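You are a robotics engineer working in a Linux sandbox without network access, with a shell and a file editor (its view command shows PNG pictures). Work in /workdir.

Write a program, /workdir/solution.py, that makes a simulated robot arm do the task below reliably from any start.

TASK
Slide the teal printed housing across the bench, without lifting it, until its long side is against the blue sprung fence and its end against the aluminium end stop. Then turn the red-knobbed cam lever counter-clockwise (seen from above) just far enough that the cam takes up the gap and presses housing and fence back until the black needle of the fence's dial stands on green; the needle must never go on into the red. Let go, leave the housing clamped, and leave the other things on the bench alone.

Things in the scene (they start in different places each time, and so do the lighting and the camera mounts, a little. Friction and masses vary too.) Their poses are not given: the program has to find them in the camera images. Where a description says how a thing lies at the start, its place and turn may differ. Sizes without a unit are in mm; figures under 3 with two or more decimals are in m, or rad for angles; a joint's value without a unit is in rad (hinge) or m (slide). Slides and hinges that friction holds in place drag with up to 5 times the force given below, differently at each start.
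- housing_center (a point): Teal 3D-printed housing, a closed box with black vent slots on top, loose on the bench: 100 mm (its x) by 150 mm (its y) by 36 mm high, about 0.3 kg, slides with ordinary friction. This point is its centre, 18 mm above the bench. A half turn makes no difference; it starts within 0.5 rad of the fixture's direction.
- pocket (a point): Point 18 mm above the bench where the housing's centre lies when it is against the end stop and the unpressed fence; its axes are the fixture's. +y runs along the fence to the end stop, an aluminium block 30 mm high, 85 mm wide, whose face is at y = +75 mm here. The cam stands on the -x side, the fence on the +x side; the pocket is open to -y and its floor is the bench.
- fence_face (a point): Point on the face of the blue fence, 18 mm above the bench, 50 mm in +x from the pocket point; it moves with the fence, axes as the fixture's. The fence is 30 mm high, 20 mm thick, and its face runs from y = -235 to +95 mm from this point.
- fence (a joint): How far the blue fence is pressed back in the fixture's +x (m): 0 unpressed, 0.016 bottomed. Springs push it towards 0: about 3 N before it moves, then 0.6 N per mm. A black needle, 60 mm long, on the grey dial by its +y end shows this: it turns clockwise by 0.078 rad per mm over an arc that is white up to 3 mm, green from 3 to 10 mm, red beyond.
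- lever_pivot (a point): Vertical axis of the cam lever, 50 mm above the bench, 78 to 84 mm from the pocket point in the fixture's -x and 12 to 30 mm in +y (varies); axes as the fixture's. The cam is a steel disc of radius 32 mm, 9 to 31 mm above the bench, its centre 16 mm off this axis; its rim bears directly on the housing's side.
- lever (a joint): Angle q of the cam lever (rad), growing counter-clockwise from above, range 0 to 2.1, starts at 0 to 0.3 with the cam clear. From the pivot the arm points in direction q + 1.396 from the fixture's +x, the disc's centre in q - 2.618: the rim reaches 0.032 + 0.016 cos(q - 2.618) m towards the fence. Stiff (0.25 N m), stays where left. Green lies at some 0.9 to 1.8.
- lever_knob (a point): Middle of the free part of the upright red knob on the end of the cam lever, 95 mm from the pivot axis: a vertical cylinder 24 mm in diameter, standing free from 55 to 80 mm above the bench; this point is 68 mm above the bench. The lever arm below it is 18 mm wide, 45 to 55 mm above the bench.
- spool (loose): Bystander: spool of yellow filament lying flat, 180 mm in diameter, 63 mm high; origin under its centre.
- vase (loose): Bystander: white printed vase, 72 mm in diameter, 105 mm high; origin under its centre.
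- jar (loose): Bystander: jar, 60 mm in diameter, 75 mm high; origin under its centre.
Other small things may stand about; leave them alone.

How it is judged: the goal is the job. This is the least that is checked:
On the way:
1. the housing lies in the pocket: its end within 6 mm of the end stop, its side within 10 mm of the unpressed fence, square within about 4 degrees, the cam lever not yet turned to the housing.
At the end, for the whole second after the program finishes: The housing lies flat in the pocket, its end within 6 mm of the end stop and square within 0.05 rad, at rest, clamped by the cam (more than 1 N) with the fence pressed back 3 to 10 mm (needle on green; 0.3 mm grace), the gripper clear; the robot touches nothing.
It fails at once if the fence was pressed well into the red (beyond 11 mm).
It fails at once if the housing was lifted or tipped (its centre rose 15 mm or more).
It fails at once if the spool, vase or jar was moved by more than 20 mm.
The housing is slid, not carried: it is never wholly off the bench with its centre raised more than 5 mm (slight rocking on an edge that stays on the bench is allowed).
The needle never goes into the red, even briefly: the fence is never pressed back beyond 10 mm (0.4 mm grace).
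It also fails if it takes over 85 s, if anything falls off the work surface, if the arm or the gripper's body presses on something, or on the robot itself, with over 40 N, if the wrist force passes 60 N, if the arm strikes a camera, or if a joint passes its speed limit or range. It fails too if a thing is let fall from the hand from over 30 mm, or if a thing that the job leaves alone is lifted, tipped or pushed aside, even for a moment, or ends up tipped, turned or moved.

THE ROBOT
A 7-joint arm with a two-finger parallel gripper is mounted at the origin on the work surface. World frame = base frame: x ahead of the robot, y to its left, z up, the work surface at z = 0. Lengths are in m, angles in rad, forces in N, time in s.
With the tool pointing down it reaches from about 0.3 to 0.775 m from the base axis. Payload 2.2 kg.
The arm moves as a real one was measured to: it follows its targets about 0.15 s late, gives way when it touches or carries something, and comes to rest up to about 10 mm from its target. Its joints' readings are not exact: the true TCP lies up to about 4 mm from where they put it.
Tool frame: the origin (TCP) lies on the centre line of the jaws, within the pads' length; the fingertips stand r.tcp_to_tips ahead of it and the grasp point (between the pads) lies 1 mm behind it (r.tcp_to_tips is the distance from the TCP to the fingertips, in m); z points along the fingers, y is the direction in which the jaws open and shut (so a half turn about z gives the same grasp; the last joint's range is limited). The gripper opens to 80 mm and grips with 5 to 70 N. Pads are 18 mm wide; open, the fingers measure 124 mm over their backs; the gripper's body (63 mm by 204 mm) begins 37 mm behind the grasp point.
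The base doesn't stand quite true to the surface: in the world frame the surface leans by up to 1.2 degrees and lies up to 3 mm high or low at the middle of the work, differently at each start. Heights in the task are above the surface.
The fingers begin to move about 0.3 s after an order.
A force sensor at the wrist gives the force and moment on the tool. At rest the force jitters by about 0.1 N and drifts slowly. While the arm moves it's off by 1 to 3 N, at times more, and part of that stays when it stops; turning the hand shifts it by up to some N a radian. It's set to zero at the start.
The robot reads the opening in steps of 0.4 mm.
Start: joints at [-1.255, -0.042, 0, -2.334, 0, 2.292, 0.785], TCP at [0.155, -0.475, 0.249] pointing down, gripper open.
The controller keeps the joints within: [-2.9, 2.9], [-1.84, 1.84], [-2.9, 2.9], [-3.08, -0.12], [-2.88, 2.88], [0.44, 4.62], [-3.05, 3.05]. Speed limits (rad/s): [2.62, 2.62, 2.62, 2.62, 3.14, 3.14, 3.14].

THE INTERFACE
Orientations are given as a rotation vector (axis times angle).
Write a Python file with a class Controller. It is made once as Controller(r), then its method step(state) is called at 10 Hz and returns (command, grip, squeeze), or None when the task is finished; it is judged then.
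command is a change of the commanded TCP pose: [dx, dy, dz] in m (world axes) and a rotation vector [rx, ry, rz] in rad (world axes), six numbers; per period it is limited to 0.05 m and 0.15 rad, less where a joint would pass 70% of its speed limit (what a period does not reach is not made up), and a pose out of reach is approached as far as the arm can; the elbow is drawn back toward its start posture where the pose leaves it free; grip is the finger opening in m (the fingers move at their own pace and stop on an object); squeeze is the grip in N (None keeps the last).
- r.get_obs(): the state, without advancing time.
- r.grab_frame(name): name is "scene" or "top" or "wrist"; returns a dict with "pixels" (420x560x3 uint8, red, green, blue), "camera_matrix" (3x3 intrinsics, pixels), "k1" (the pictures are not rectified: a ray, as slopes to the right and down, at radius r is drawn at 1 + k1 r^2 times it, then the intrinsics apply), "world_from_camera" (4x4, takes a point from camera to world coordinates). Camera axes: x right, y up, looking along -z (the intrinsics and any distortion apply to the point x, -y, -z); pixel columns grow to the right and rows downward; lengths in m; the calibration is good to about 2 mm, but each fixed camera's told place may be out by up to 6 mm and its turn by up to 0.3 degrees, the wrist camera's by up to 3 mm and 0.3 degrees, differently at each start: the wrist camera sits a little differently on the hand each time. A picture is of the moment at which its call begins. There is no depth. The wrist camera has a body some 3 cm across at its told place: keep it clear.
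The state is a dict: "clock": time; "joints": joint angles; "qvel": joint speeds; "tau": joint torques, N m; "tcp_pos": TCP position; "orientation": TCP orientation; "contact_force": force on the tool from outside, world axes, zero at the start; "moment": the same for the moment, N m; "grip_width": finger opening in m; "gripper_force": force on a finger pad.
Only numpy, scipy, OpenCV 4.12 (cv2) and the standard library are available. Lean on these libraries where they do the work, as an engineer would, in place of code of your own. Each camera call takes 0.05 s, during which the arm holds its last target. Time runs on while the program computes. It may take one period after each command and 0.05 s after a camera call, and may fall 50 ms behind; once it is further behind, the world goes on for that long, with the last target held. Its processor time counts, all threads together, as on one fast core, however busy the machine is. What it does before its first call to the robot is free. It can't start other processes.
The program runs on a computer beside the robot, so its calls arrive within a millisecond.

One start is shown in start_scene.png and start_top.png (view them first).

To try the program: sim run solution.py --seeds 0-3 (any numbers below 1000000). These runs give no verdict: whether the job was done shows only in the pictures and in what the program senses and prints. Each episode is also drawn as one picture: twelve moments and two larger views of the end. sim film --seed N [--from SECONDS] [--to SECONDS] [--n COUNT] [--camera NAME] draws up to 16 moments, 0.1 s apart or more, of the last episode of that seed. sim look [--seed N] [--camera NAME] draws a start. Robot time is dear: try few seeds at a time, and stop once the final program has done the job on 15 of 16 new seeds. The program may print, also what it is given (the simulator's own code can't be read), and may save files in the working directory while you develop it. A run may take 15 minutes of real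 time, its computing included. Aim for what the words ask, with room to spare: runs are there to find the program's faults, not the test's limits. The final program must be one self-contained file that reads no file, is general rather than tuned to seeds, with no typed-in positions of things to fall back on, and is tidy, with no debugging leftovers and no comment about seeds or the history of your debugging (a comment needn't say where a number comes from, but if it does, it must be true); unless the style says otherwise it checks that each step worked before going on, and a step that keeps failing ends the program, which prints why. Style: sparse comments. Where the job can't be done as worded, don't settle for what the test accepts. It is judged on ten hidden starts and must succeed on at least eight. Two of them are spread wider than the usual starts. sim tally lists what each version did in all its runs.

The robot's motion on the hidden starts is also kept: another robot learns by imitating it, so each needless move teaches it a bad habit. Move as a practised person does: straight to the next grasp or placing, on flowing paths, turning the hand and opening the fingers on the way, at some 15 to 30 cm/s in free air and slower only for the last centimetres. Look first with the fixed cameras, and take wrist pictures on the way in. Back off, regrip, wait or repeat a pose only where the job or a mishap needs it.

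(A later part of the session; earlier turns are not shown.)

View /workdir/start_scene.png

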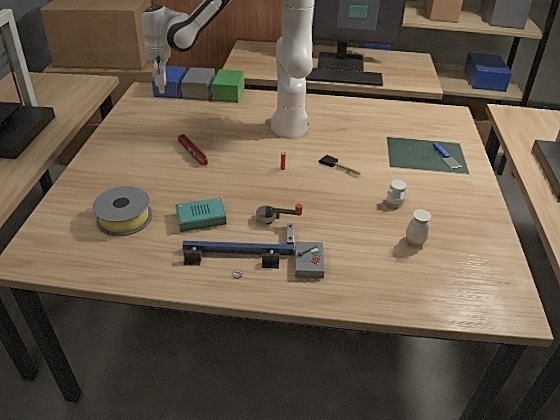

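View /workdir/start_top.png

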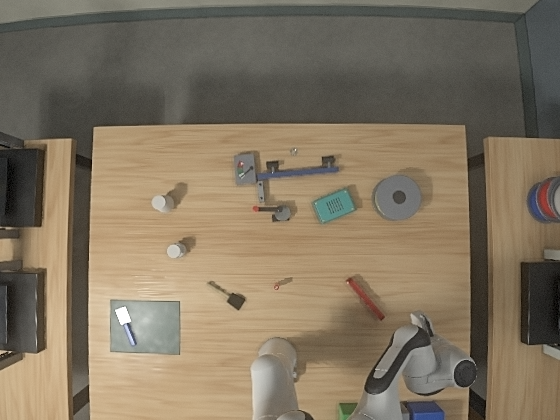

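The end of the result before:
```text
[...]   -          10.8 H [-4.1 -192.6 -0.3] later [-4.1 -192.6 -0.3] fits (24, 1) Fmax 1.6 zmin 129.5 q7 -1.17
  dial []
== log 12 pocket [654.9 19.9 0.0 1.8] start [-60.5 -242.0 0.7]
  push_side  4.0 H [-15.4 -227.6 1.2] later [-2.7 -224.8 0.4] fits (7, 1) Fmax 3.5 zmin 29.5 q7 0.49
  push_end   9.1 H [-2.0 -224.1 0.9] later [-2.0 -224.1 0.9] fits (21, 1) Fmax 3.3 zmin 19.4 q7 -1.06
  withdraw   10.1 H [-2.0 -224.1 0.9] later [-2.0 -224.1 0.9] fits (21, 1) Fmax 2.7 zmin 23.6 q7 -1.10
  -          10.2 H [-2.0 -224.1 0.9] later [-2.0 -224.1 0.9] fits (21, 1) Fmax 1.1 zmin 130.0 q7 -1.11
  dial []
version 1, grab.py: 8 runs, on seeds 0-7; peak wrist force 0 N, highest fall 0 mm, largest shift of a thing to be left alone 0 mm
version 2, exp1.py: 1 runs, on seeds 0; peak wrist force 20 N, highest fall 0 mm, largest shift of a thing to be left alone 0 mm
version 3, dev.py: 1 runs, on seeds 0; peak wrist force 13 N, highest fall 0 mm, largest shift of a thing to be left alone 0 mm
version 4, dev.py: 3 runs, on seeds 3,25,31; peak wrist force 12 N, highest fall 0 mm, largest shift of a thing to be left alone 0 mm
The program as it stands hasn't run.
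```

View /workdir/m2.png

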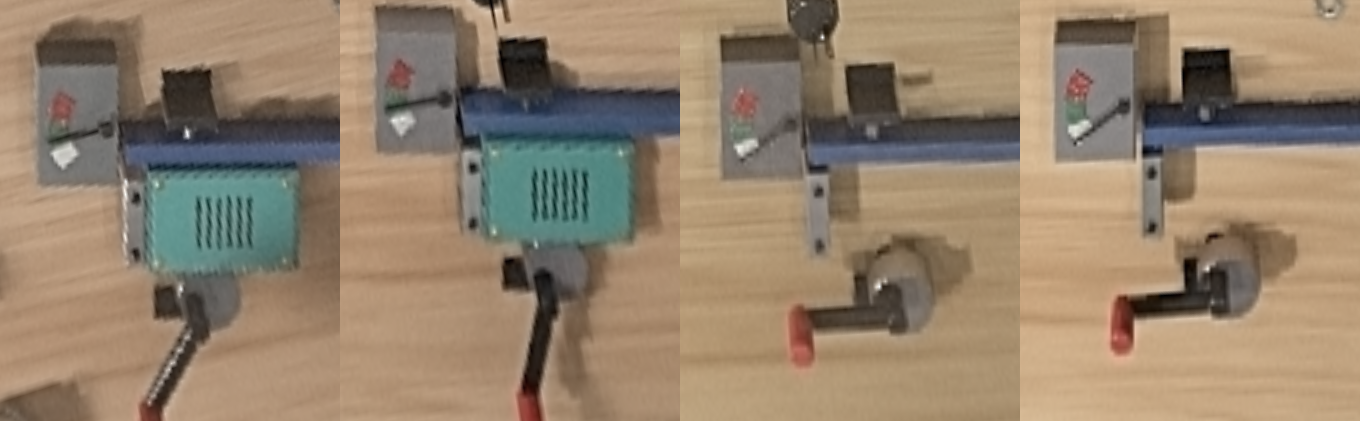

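```bash
cd /workdir; python3 pl.py 10 1 4.8 11.5; python3 -c "
import pickle,numpy as np
np.set_printoptions(precision=1,suppress=True,linewidth=200)
log,fr=pickle.load(open('data/r10.pkl','rb'))
c=log[0]['tcp_pos'].copy()
for l in log[:75]:
  c=c+l['cmd'][0][:3]
  if l['clock']>4.8: print('%.2f'%l['clock'],l['bias']*1e3,(c-l['ref'][:3]-l['bias'][:3])*1e3,l['qvel']*100)
"
```

```text
t phase tcp(fixture) yaw,lean | ref-tcp | housing | fits | force(fix) | grip dial
 4.80 push_s [ -67.6 -179.5   31.3   -0.7]  0.3 -0.1 [   7.1    2.1   -0.3] [  -9.8 -175.8   -0.6] 4.3 (12, 1) [  -1.1   -0.4   -0.4] 80 
 4.95 push_s [ -62.6 -178.3   31.1   -0.7]  0.2 -0.1 [   2.1    0.9   -0.1] [  -9.8 -175.8   -0.6] 4.3 (12, 1) [  -0.9   -0.4    1.1] 80 
 5.05 push_e [ -61.0 -178.0   31.1   -0.7]  0.2 -0.1 [  -3.9    0.6    0.6] [  -3.2 -174.4   -0.7] 4.3 (12, 1) [  -1.0    0.0    1.0] 80 
 5.15 push_e [ -60.6 -178.1   31.1   -0.7]  0.2 -0.1 [ -11.1    0.7    6.4] [  -3.2 -174.4   -0.7] 4.3 (12, 1) [  -1.4    0.1    0.8] 80 
 5.25 push_e [ -60.7 -178.1   31.0   -0.7]  0.2 -0.1 [ -15.0    0.7   19.2] [  -3.2 -174.4   -0.7] 4.3 (12, 1) [  -0.2    0.1    0.8] 80 
 5.35 push_e [ -62.7 -178.4   31.5   -0.8]  0.3 -0.1 [ -13.6    0.7   36.6] [  -3.2 -174.4   -0.7] 4.3 (12, 1) [   1.2    0.2   -1.4] 80 
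 5.45 push_e [ -66.7 -178.9   36.6   -0.9]  0.3 -0.3 [  -5.8   -3.9   44.8] [  -3.2 -174.4   -0.7] 4.3 (12, 1) [   1.3   -0.4   -2.6] 80 
 5.55 push_e [ -69.3 -179.3   50.1   -0.9]  0.2 -0.4 [   2.5  -11.2   38.3] [  -3.2 -174.4   -0.7] 4.3 (12, 1) [  -1.0    0.2   -0.8] 80 
 5.65 push_e [ -65.1 -181.9   73.9    1.1] -0.3 -0.8 [   4.3  -16.8   19.7] [  -4.0 -175.4   -0.7] 2.1 (13, 1) [  -0.9    1.5    1.8] 80 
 5.80 push_e [ -58.1 -190.7  101.8    7.3] -0.2 -1.1 [   3.2  -16.5   -6.7] [  -4.0 -175.4   -0.7] 2.1 (13, 1) [   0.3   -1.4    2.6] 80 
 5.90 push_e [ -59.0 -195.2  104.1   12.6]  0.8 -0.8 [  10.2  -20.3   -8.0] [  -4.3 -175.6   -0.7] 2.0 (14, 1) [  -1.7    0.4    0.8] 78 
 6.05 push_e [ -57.5 -203.3   99.2   21.8]  2.2 -0.4 [  14.6  -20.7   -3.1] [  -4.3 -175.6   -0.7] 2.0 (14, 1) [  -1.5    1.8   -1.4] 64 
 6.15 push_e [ -53.4 -209.2   96.3   28.0]  3.0 -0.3 [  16.6  -23.1   -0.9] [  -4.6 -176.4   -0.7] 2.3 (15, 1) [  -1.2    0.9   -0.2] 54 
 6.30 push_e [ -45.0 -219.9   95.6   37.8]  4.0 -0.3 [  14.0  -21.3   -1.0] [  -4.6 -176.4   -0.7] 2.3 (15, 1) [   0.2   -0.4    0.2] 48 
 6.40 push_e [ -42.0 -224.1   95.0   44.0]  4.7 -0.2 [  15.5  -23.3   -2.5] [  -6.2 -175.0   -0.7] 2.6 (16, 2) [  -0.1    0.5   -0.4] 48 
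 6.55 push_e [ -34.7 -235.2   94.3   53.9]  5.8 -0.2 [  14.0  -21.3   -4.8] [  -6.2 -175.0   -0.7] 2.6 (16, 2) [  -0.5    0.1   -0.5] 48 
 6.65 push_e [ -30.8 -241.1   92.7   60.1]  6.5 -0.1 [  15.9  -23.1   -9.4] [  -6.1 -175.2   -0.8] 2.8 (17, 3) [  -0.3   -1.6   -0.6] 48 
 6.80 push_e [ -22.8 -252.7   91.7   69.8]  7.7  0.2 [  12.2  -18.3  -17.8] [  -6.1 -175.2   -0.8] 2.8 (17, 3) [   0.3    0.9   -0.2] 48 
 6.90 push_e [ -17.3 -258.9   89.7   75.9]  8.4  0.1 [   7.8  -13.1  -30.6] [  -6.0 -175.3   -0.8] 2.8 (18, 4) [   0.3    0.9    0.3] 48 
 7.05 push_e [ -10.9 -268.3   79.1   84.1]  9.2 -0.0 [   1.5   -3.7  -32.2] [  -6.0 -175.3   -0.8] 2.8 (18, 4) [  -0.0   -1.3   -0.2] 48 
 7.15 push_e [  -9.1 -270.6   68.2   87.1]  9.2  0.1 [  -0.2    0.3  -30.1] [  -6.0 -175.3   -0.8] 2.8 (18, 4) [   0.7    0.3   -0.3] 48 
 7.25 push_e [  -8.2 -269.7   54.4   88.8]  9.0  0.1 [  -1.1    2.6  -22.1] [  -6.0 -175.3   -0.8] 2.8 (18, 4) [   0.4    0.5    0.4] 48 
 7.35 push_e [  -7.9 -268.5   41.3   89.6]  8.7  0.0 [  -1.3    4.7  -10.3] [  -6.0 -175.3   -0.8] 2.8 (18, 4) [  -0.0    0.1   -0.4] 48 
 7.45 push_e [  -9.9 -266.4   29.8   89.9]  8.4  0.3 [   2.2   11.1    1.2] [  -6.0 -175.3   -0.8] 2.8 (18, 4) [  -0.6    0.1   -0.1] 48 
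 7.55 push_e [ -12.0 -262.5   20.5   90.4]  8.3  0.8 [   4.2   18.2   10.1] [  -5.6 -176.9   -0.8] 3.5 (19, 4) [  -0.1    0.5   -1.1] 48 
 7.70 push_e [  -7.1 -255.9   21.4   91.3]  8.8  0.4 [  -0.0   22.6    9.3] [  -2.5 -171.2   -0.0] 3.5 (19, 4) [   0.5   -1.1   -1.8] 48 
 7.80 push_e [  -3.5 -250.1   25.1   92.0]  9.1  0.3 [  -1.6   27.8    5.8] [  -3.1 -166.4    1.8] 3.3 (20, 4) [  -0.5   -0.9   -0.6] 48 
 7.95 push_e [  -0.9 -236.6   30.2   92.4]  9.6  0.2 [  -2.6   25.3    0.8] [  -1.2 -152.8    2.3] 3.3 (20, 4) [   0.6   -0.6    0.2] 48 
 8.05 push_e [  -1.2 -227.9   32.3   92.4]  9.8  0.3 [  -1.2   27.7   -1.2] [  -3.0 -145.6    2.3] 3.1 (21, 5) [   1.0   -1.2    0.6] 48 
 8.20 push_e [  -0.9 -213.6   32.6   92.2] 10.0  0.4 [  -0.5   24.3   -1.5] [  -2.5 -131.2    2.2] 3.1 (21, 5) [  -0.6   -0.4   -0.5] 48 
 8.30 push_e [  -1.0 -205.8   32.7   92.1] 10.1  0.4 [   0.1   27.5   -1.6] [  -2.6 -123.6    2.1] 3.0 (22, 6) [   0.8   -0.9    0.5] 48 
 8.45 push_e [  -0.7 -192.5   32.6   91.8] 10.3  0.4 [   0.2   25.3   -1.6] [  -2.0 -110.3    1.8] 3.0 (22, 6) [  -1.1   -0.5    0.5] 48 
 8.55 push_e [  -0.7 -184.3   32.7   91.7] 10.3  0.4 [   0.4   28.1   -1.5] [  -2.2 -102.1    1.7] 2.9 (23, 7) [  -1.6   -1.3    0.3] 48 
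 8.70 push_e [  -0.6 -170.3   32.6   91.4] 10.3  0.4 [   0.5   25.0   -1.6] [  -1.7  -88.1    1.4] 2.9 (23, 7) [  -0.7   -1.4    1.2] 48 
 8.80 push_e [  -0.7 -161.8   32.7   91.3] 10.3  0.4 [   0.7   27.6   -1.5] [  -1.6  -79.6    1.2] 2.7 (24, 8) [  -2.2   -2.2    1.0] 48 
 8.95 push_e [  -0.6 -147.6   32.6   91.0] 10.2  0.3 [   0.7   24.4   -1.5] [  -1.2  -65.5    1.0] 2.7 (24, 8) [   0.3   -0.9    1.3] 48 
 9.05 push_e [  -0.7 -139.2   32.6   90.9] 10.2  0.3 [   0.8   26.2   -1.4] [  -1.2  -57.1    0.9] 2.5 (25, 9) [  -1.2   -2.2    1.1] 48 
 9.20 push_e [  -0.6 -125.1   32.5   90.7] 10.1  0.2 [   0.8   20.0   -1.4] [  -0.8  -43.0    0.7] 2.5 (25, 9) [  -0.9   -1.3    0.8] 48 
 9.30 push_e [  -0.7 -117.2   32.6   90.6] 10.1  0.2 [   0.9   18.2   -1.4] [  -0.8  -35.0    0.6] 2.3 (26, 10) [  -1.1   -1.5    0.4] 48 
 9.45 push_e [  -0.7 -106.1   32.4   90.4] 10.1  0.2 [   0.8   11.9   -1.3] [  -0.5  -23.9    0.4] 2.3 (26, 10) [  -1.0   -1.4    1.5] 48 
 9.55 push_e [  -0.8 -101.3   32.5   90.3] 10.0  0.2 [   0.8   10.9   -1.4] [  -0.5  -19.2    0.3] 2.2 (27, 11) [  -1.3   -1.1    0.2] 48 
 9.70 push_e [  -0.8  -95.5   32.5   90.2] 10.0  0.2 [   0.7    8.0   -1.4] [  -0.3  -13.4    0.2] 2.2 (27, 11) [  -0.9   -1.2    2.0] 48 
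 9.80 push_e [  -0.9  -92.9   32.5   90.1] 10.0  0.2 [   0.6    7.8   -1.4] [  -0.2  -10.7    0.1] 2.1 (28, 12) [  -0.6   -1.6    1.9] 48 
 9.95 push_e [  -0.8  -89.1   32.4   90.0]  9.9  0.1 [   0.5    6.6   -1.3] [  -0.1   -7.0    0.0] 2.1 (28, 12) [  -0.7   -1.7    2.0] 48 
10.05 push_e [  -0.9  -87.4   32.4   90.0]  9.9  0.1 [   0.4    7.4   -1.3] [  -0.0   -5.3   -0.0] 2.0 (29, 13) [  -1.0   -1.5    2.7] 48 
10.20 push_e [  -0.9  -84.7   32.3   89.9]  9.9  0.1 [   0.4    7.2   -1.3] [   0.0   -2.6   -0.1] 2.0 (29, 13) [  -0.3   -1.6    2.1] 48 
10.30 push_e [  -0.9  -83.2   32.3   89.9]  9.9  0.1 [   0.3    8.2   -1.3] [  -0.0   -1.2   -0.1] 2.0 (30, 14) [  -0.1   -4.0    2.7] 48 
10.45 push_e [  -1.0  -83.2   32.4   89.9] 10.0  0.1 [   0.4   -0.0   -1.3] [  -0.0   -1.2   -0.1] 2.0 (30, 14) [   0.2   -5.0    2.2] 48 
10.55 take_k [  -0.9  -83.2   32.5   89.9] 10.1  0.0 [   0.4   -4.3   -0.3] [  -0.0   -1.2   -0.1] 2.0 (30, 14) [   0.1   -4.7    1.4] 48 
10.65 take_k [  -0.6  -83.7   32.7   89.6] 10.0 -0.1 [   0.0   -9.5    6.3] [  -0.0   -1.2   -0.1] 2.0 (30, 14) [  -0.7   -0.6   -0.0] 48 
10.75 take_k [   0.7  -84.7   33.4   89.2]  9.9 -0.4 [  -1.2  -12.3   18.4] [  -0.1   -1.3   -0.1] 2.0 (31, 15) [   0.3    0.2    0.7] 48 
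10.90 take_k [   1.0  -90.3   35.4   88.7] 10.0 -0.6 [  -1.6   -8.6   34.3] [  -0.1   -1.3   -0.1] 2.0 (31, 15) [  -0.3   -0.2    0.3] 48 
11.00 take_k [   1.7  -94.1   39.5   88.6] 10.1 -0.8 [  -2.6   -4.2   52.4] [  -0.1   -1.0   -0.0] 2.2 (32, 16) [  -0.2   -0.3   -0.9] 48 
11.15 take_k [   2.5  -98.0   58.1   88.7] 10.3 -0.7 [  -8.4   12.7   56.3] [  -0.1   -1.0   -0.0] 2.2 (32, 16) [   1.0   -0.4   -0.2] 48 
11.25 take_k [   2.4  -99.1   75.4   88.7] 10.4 -0.6 [ -16.7   36.4   52.7] [   0.0   -0.6    0.0] 1.8 (33, 17) [   2.0   -0.7   -0.7] 48 
11.40 take_k [  -0.7  -90.4  106.4   88.7]  9.9 -0.5 [ -23.2   52.8   28.8] [   0.0   -0.6    0.0] 1.8 (33, 17) [   1.3   -0.2    2.8] 48 
11.50 take_k [  -7.2  -74.5  120.7   89.1]  9.0 -0.2 [ -26.4   62.5   18.6] [   0.0   -0.3    0.1] 1.4 (34, 18) [   0.9   -2.6    2.5] 50 
4.95 [  3.8   0.2   0.4  -2.4   2.6 -25.2] [ 0.5 -0.4 -4. ] [ 2.5  3.7 -0.1  7.2  0.7 -3.1  1.8]
5.05 [  3.8   0.3   0.4  -2.    1.8 -22.8] [-0.1  0.1  0.8] [ 0.7  1.6  0.1  3.2  0.2 -1.6 -0.5]
5.15 [  3.8   0.4   0.3  -1.7   1.2 -21. ] [-1.4  0.7  2.3] [-0.1 -0.3 -0.2  0.4 -0.2 -0.5  0.3]
5.25 [  3.7   0.5   0.4  -1.5   0.8 -19.6] [-5.6  2.3  1.2] [ 0.3 -0.3 -0.1 -0.7 -0.2  0.3  0.1]
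5.35 [  3.4   0.6   0.5  -1.4   0.3 -18.6] [-7.2  3.   0.8] [  0.2 -10.5  -2.6 -12.3   0.1   0.1   0.5]
5.45 [  3.    0.7   0.8  -1.1  -0.  -17.5] [ 1.9 -1.1  7.2] [ -0.1 -29.3  -2.8 -21.5  -0.   -3.    0.2]
5.55 [  2.6   0.8   1.1  -0.7  -0.2 -16.6] [ 4.3 -2.2  7.6] [  0.4 -45.   -0.2 -12.2   0.1 -29.3 -10.7]
5.65 [  2.1   1.    1.1   0.1   0.2 -15.9] [ 2.  -1.1  0.9] [ -1.9 -45.3   0.   10.7   0.  -44.1 -60.8]
5.80 [  1.6   1.1   0.4   0.9   1.6 -12.6] [ 1.2 -0.7 -1.6] [ -8.5 -10.    0.7  16.2  -0.3 -34.4 -77. ]
5.90 [ 1.4  1.  -0.2  1.3  2.9 -7. ] [ 0.9 -0.6 -2.6] [ -13.7    9.1    6.1   15.2  -17.   -25.2 -103.2]
6.05 [ 1.5  0.8 -0.4  1.4  3.6 -2.4] [ 0.6 -0.7 -3.1] [-12.8  20.9   7.5  25.1 -18.9 -12.9 -82. ]
6.15 [ 1.7  0.6 -0.4  1.3  4.4  3.3] [ 0.5 -0.7 -3.3] [ -12.    21.     7.7   31.9  -28.6  -16.1 -103.5]
6.30 [ 1.8  0.4 -0.4  1.2  5.   7.5] [ 0.3 -0.8 -3.5] [ -9.7  16.1   5.2  26.6 -21.2 -12.4 -83.4]
6.40 [ 1.9  0.2 -0.4  0.9  5.6 12.7] [ 0.2 -0.9 -3.5] [  -9.    15.8    4.8   25.7  -30.2   -7.3 -103.9]
6.55 [ 1.9  0.1 -0.4  0.7  6.1 16.4] [ 5.  -2.4 -1.7] [ -8.3  15.2   3.3  20.7 -22.   -2.3 -83.1]
6.65 [ 2.1 -0.2 -0.4  0.2  6.5 21.1] [ 7.  -2.9 -0.9] [  -8.2   16.2    3.5   22.1  -30.1   -0.  -103.1]
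6.80 [ 2.2 -0.3 -0.6 -0.2  6.4 25.5] [ 7.7 -3.  -0.7] [ -8.2  16.3   3.   22.8 -21.5   1.7 -81.8]
6.90 [ 2.3 -0.6 -1.  -0.9  6.5 33. ] [ 7.9 -2.9 -0.5] [ -7.9  20.3   2.   18.2 -26.9  21.9 -96.1]
7.05 [ 2.2 -0.7 -1.5 -1.5  6.6 38.6] [ 7.9 -2.9 -0.5] [ -6.4  25.9  -0.2  12.3 -13.8  21.6 -55.8]
7.15 [ 2.1 -0.8 -2.4 -2.7  6.5 40. ] [ 7.8 -2.8 -0.6] [ -2.1  28.7   0.    8.3  -9.3  24.5 -33.4]
7.25 [ 1.9 -1.2 -2.7 -4.9  6.4 40. ] [ 2.7  0.4 -5.4] [  0.   29.8  -0.4   7.2  -4.1  23.2 -14.3]
7.35 [ 1.6 -1.8 -2.1 -8.6  6.6 38.5] [-2.5  3.6 -9.9] [ 0.7 24.5 -2.5  4.8 -1.3 19.4 -5.7]
7.45 [  1.6  -2.3  -1.1 -12.    6.   36.6] [-0.7  2.4 -1.3] [ 7.9 17.8 -6.4  0.1  0.2  9.3 -0.1]
7.55 [  1.9  -2.8   0.3 -15.3   4.4  34.2] [0.1 1.8 2.2] [14.   7.2 -8.7 -4.7 -0.1  6.8  0.1]
7.70 [  1.8  -2.9   1.4 -17.4   3.5  31.2] [0.4 1.6 3.6] [16.1 -4.4 -6.1 -0.1 -0.1  0.2  0.1]
7.80 [  1.3  -2.4   2.1 -18.7   3.   26.9] [0.5 1.6 4.1] [ 19.1 -10.4  -6.8  -7.6  -0.2   1.9   4.2]
7.95 [  0.5  -2.2   2.2 -19.1   2.5  21.6] [0.5 1.6 4.3] [ 20.9 -12.3  -7.6 -13.7   0.1   0.4  13.3]
8.05 [ -0.1  -1.7   2.1 -19.1   1.9  16.4] [0.4 1.6 4.3] [ 20.4  -8.6  -7.1 -12.4   0.2   2.4  17.5]
8.20 [ -0.6  -1.5   1.9 -18.6   1.1  11.4] [0.4 1.6 4.3] [ 19.7  -5.8  -7.2 -10.1  -0.    2.2  16.4]
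8.30 [ -0.8  -1.1   1.7 -17.8   0.2   6.9] [0.3 1.6 4.3] [18.5 -4.9 -6.1 -9.3 -0.3  2.6 17.5]
8.45 [ -0.9  -0.9   1.5 -16.7  -0.8   2.9] [0.3 1.6 4.3] [17.6 -4.9 -5.2 -8.5 -0.2  1.9 16. ]
8.55 [ -1.   -0.4   1.3 -15.4  -1.8  -0.7] [0.2 1.7 4.3] [18.2 -4.9 -5.  -9.5  0.6  2.1 17.7]
8.70 [ -1.   -0.2   1.2 -14.1  -2.7  -3.8] [0.2 1.7 4.2] [17.4 -4.4 -4.4 -8.4  3.4  1.  14.1]
```

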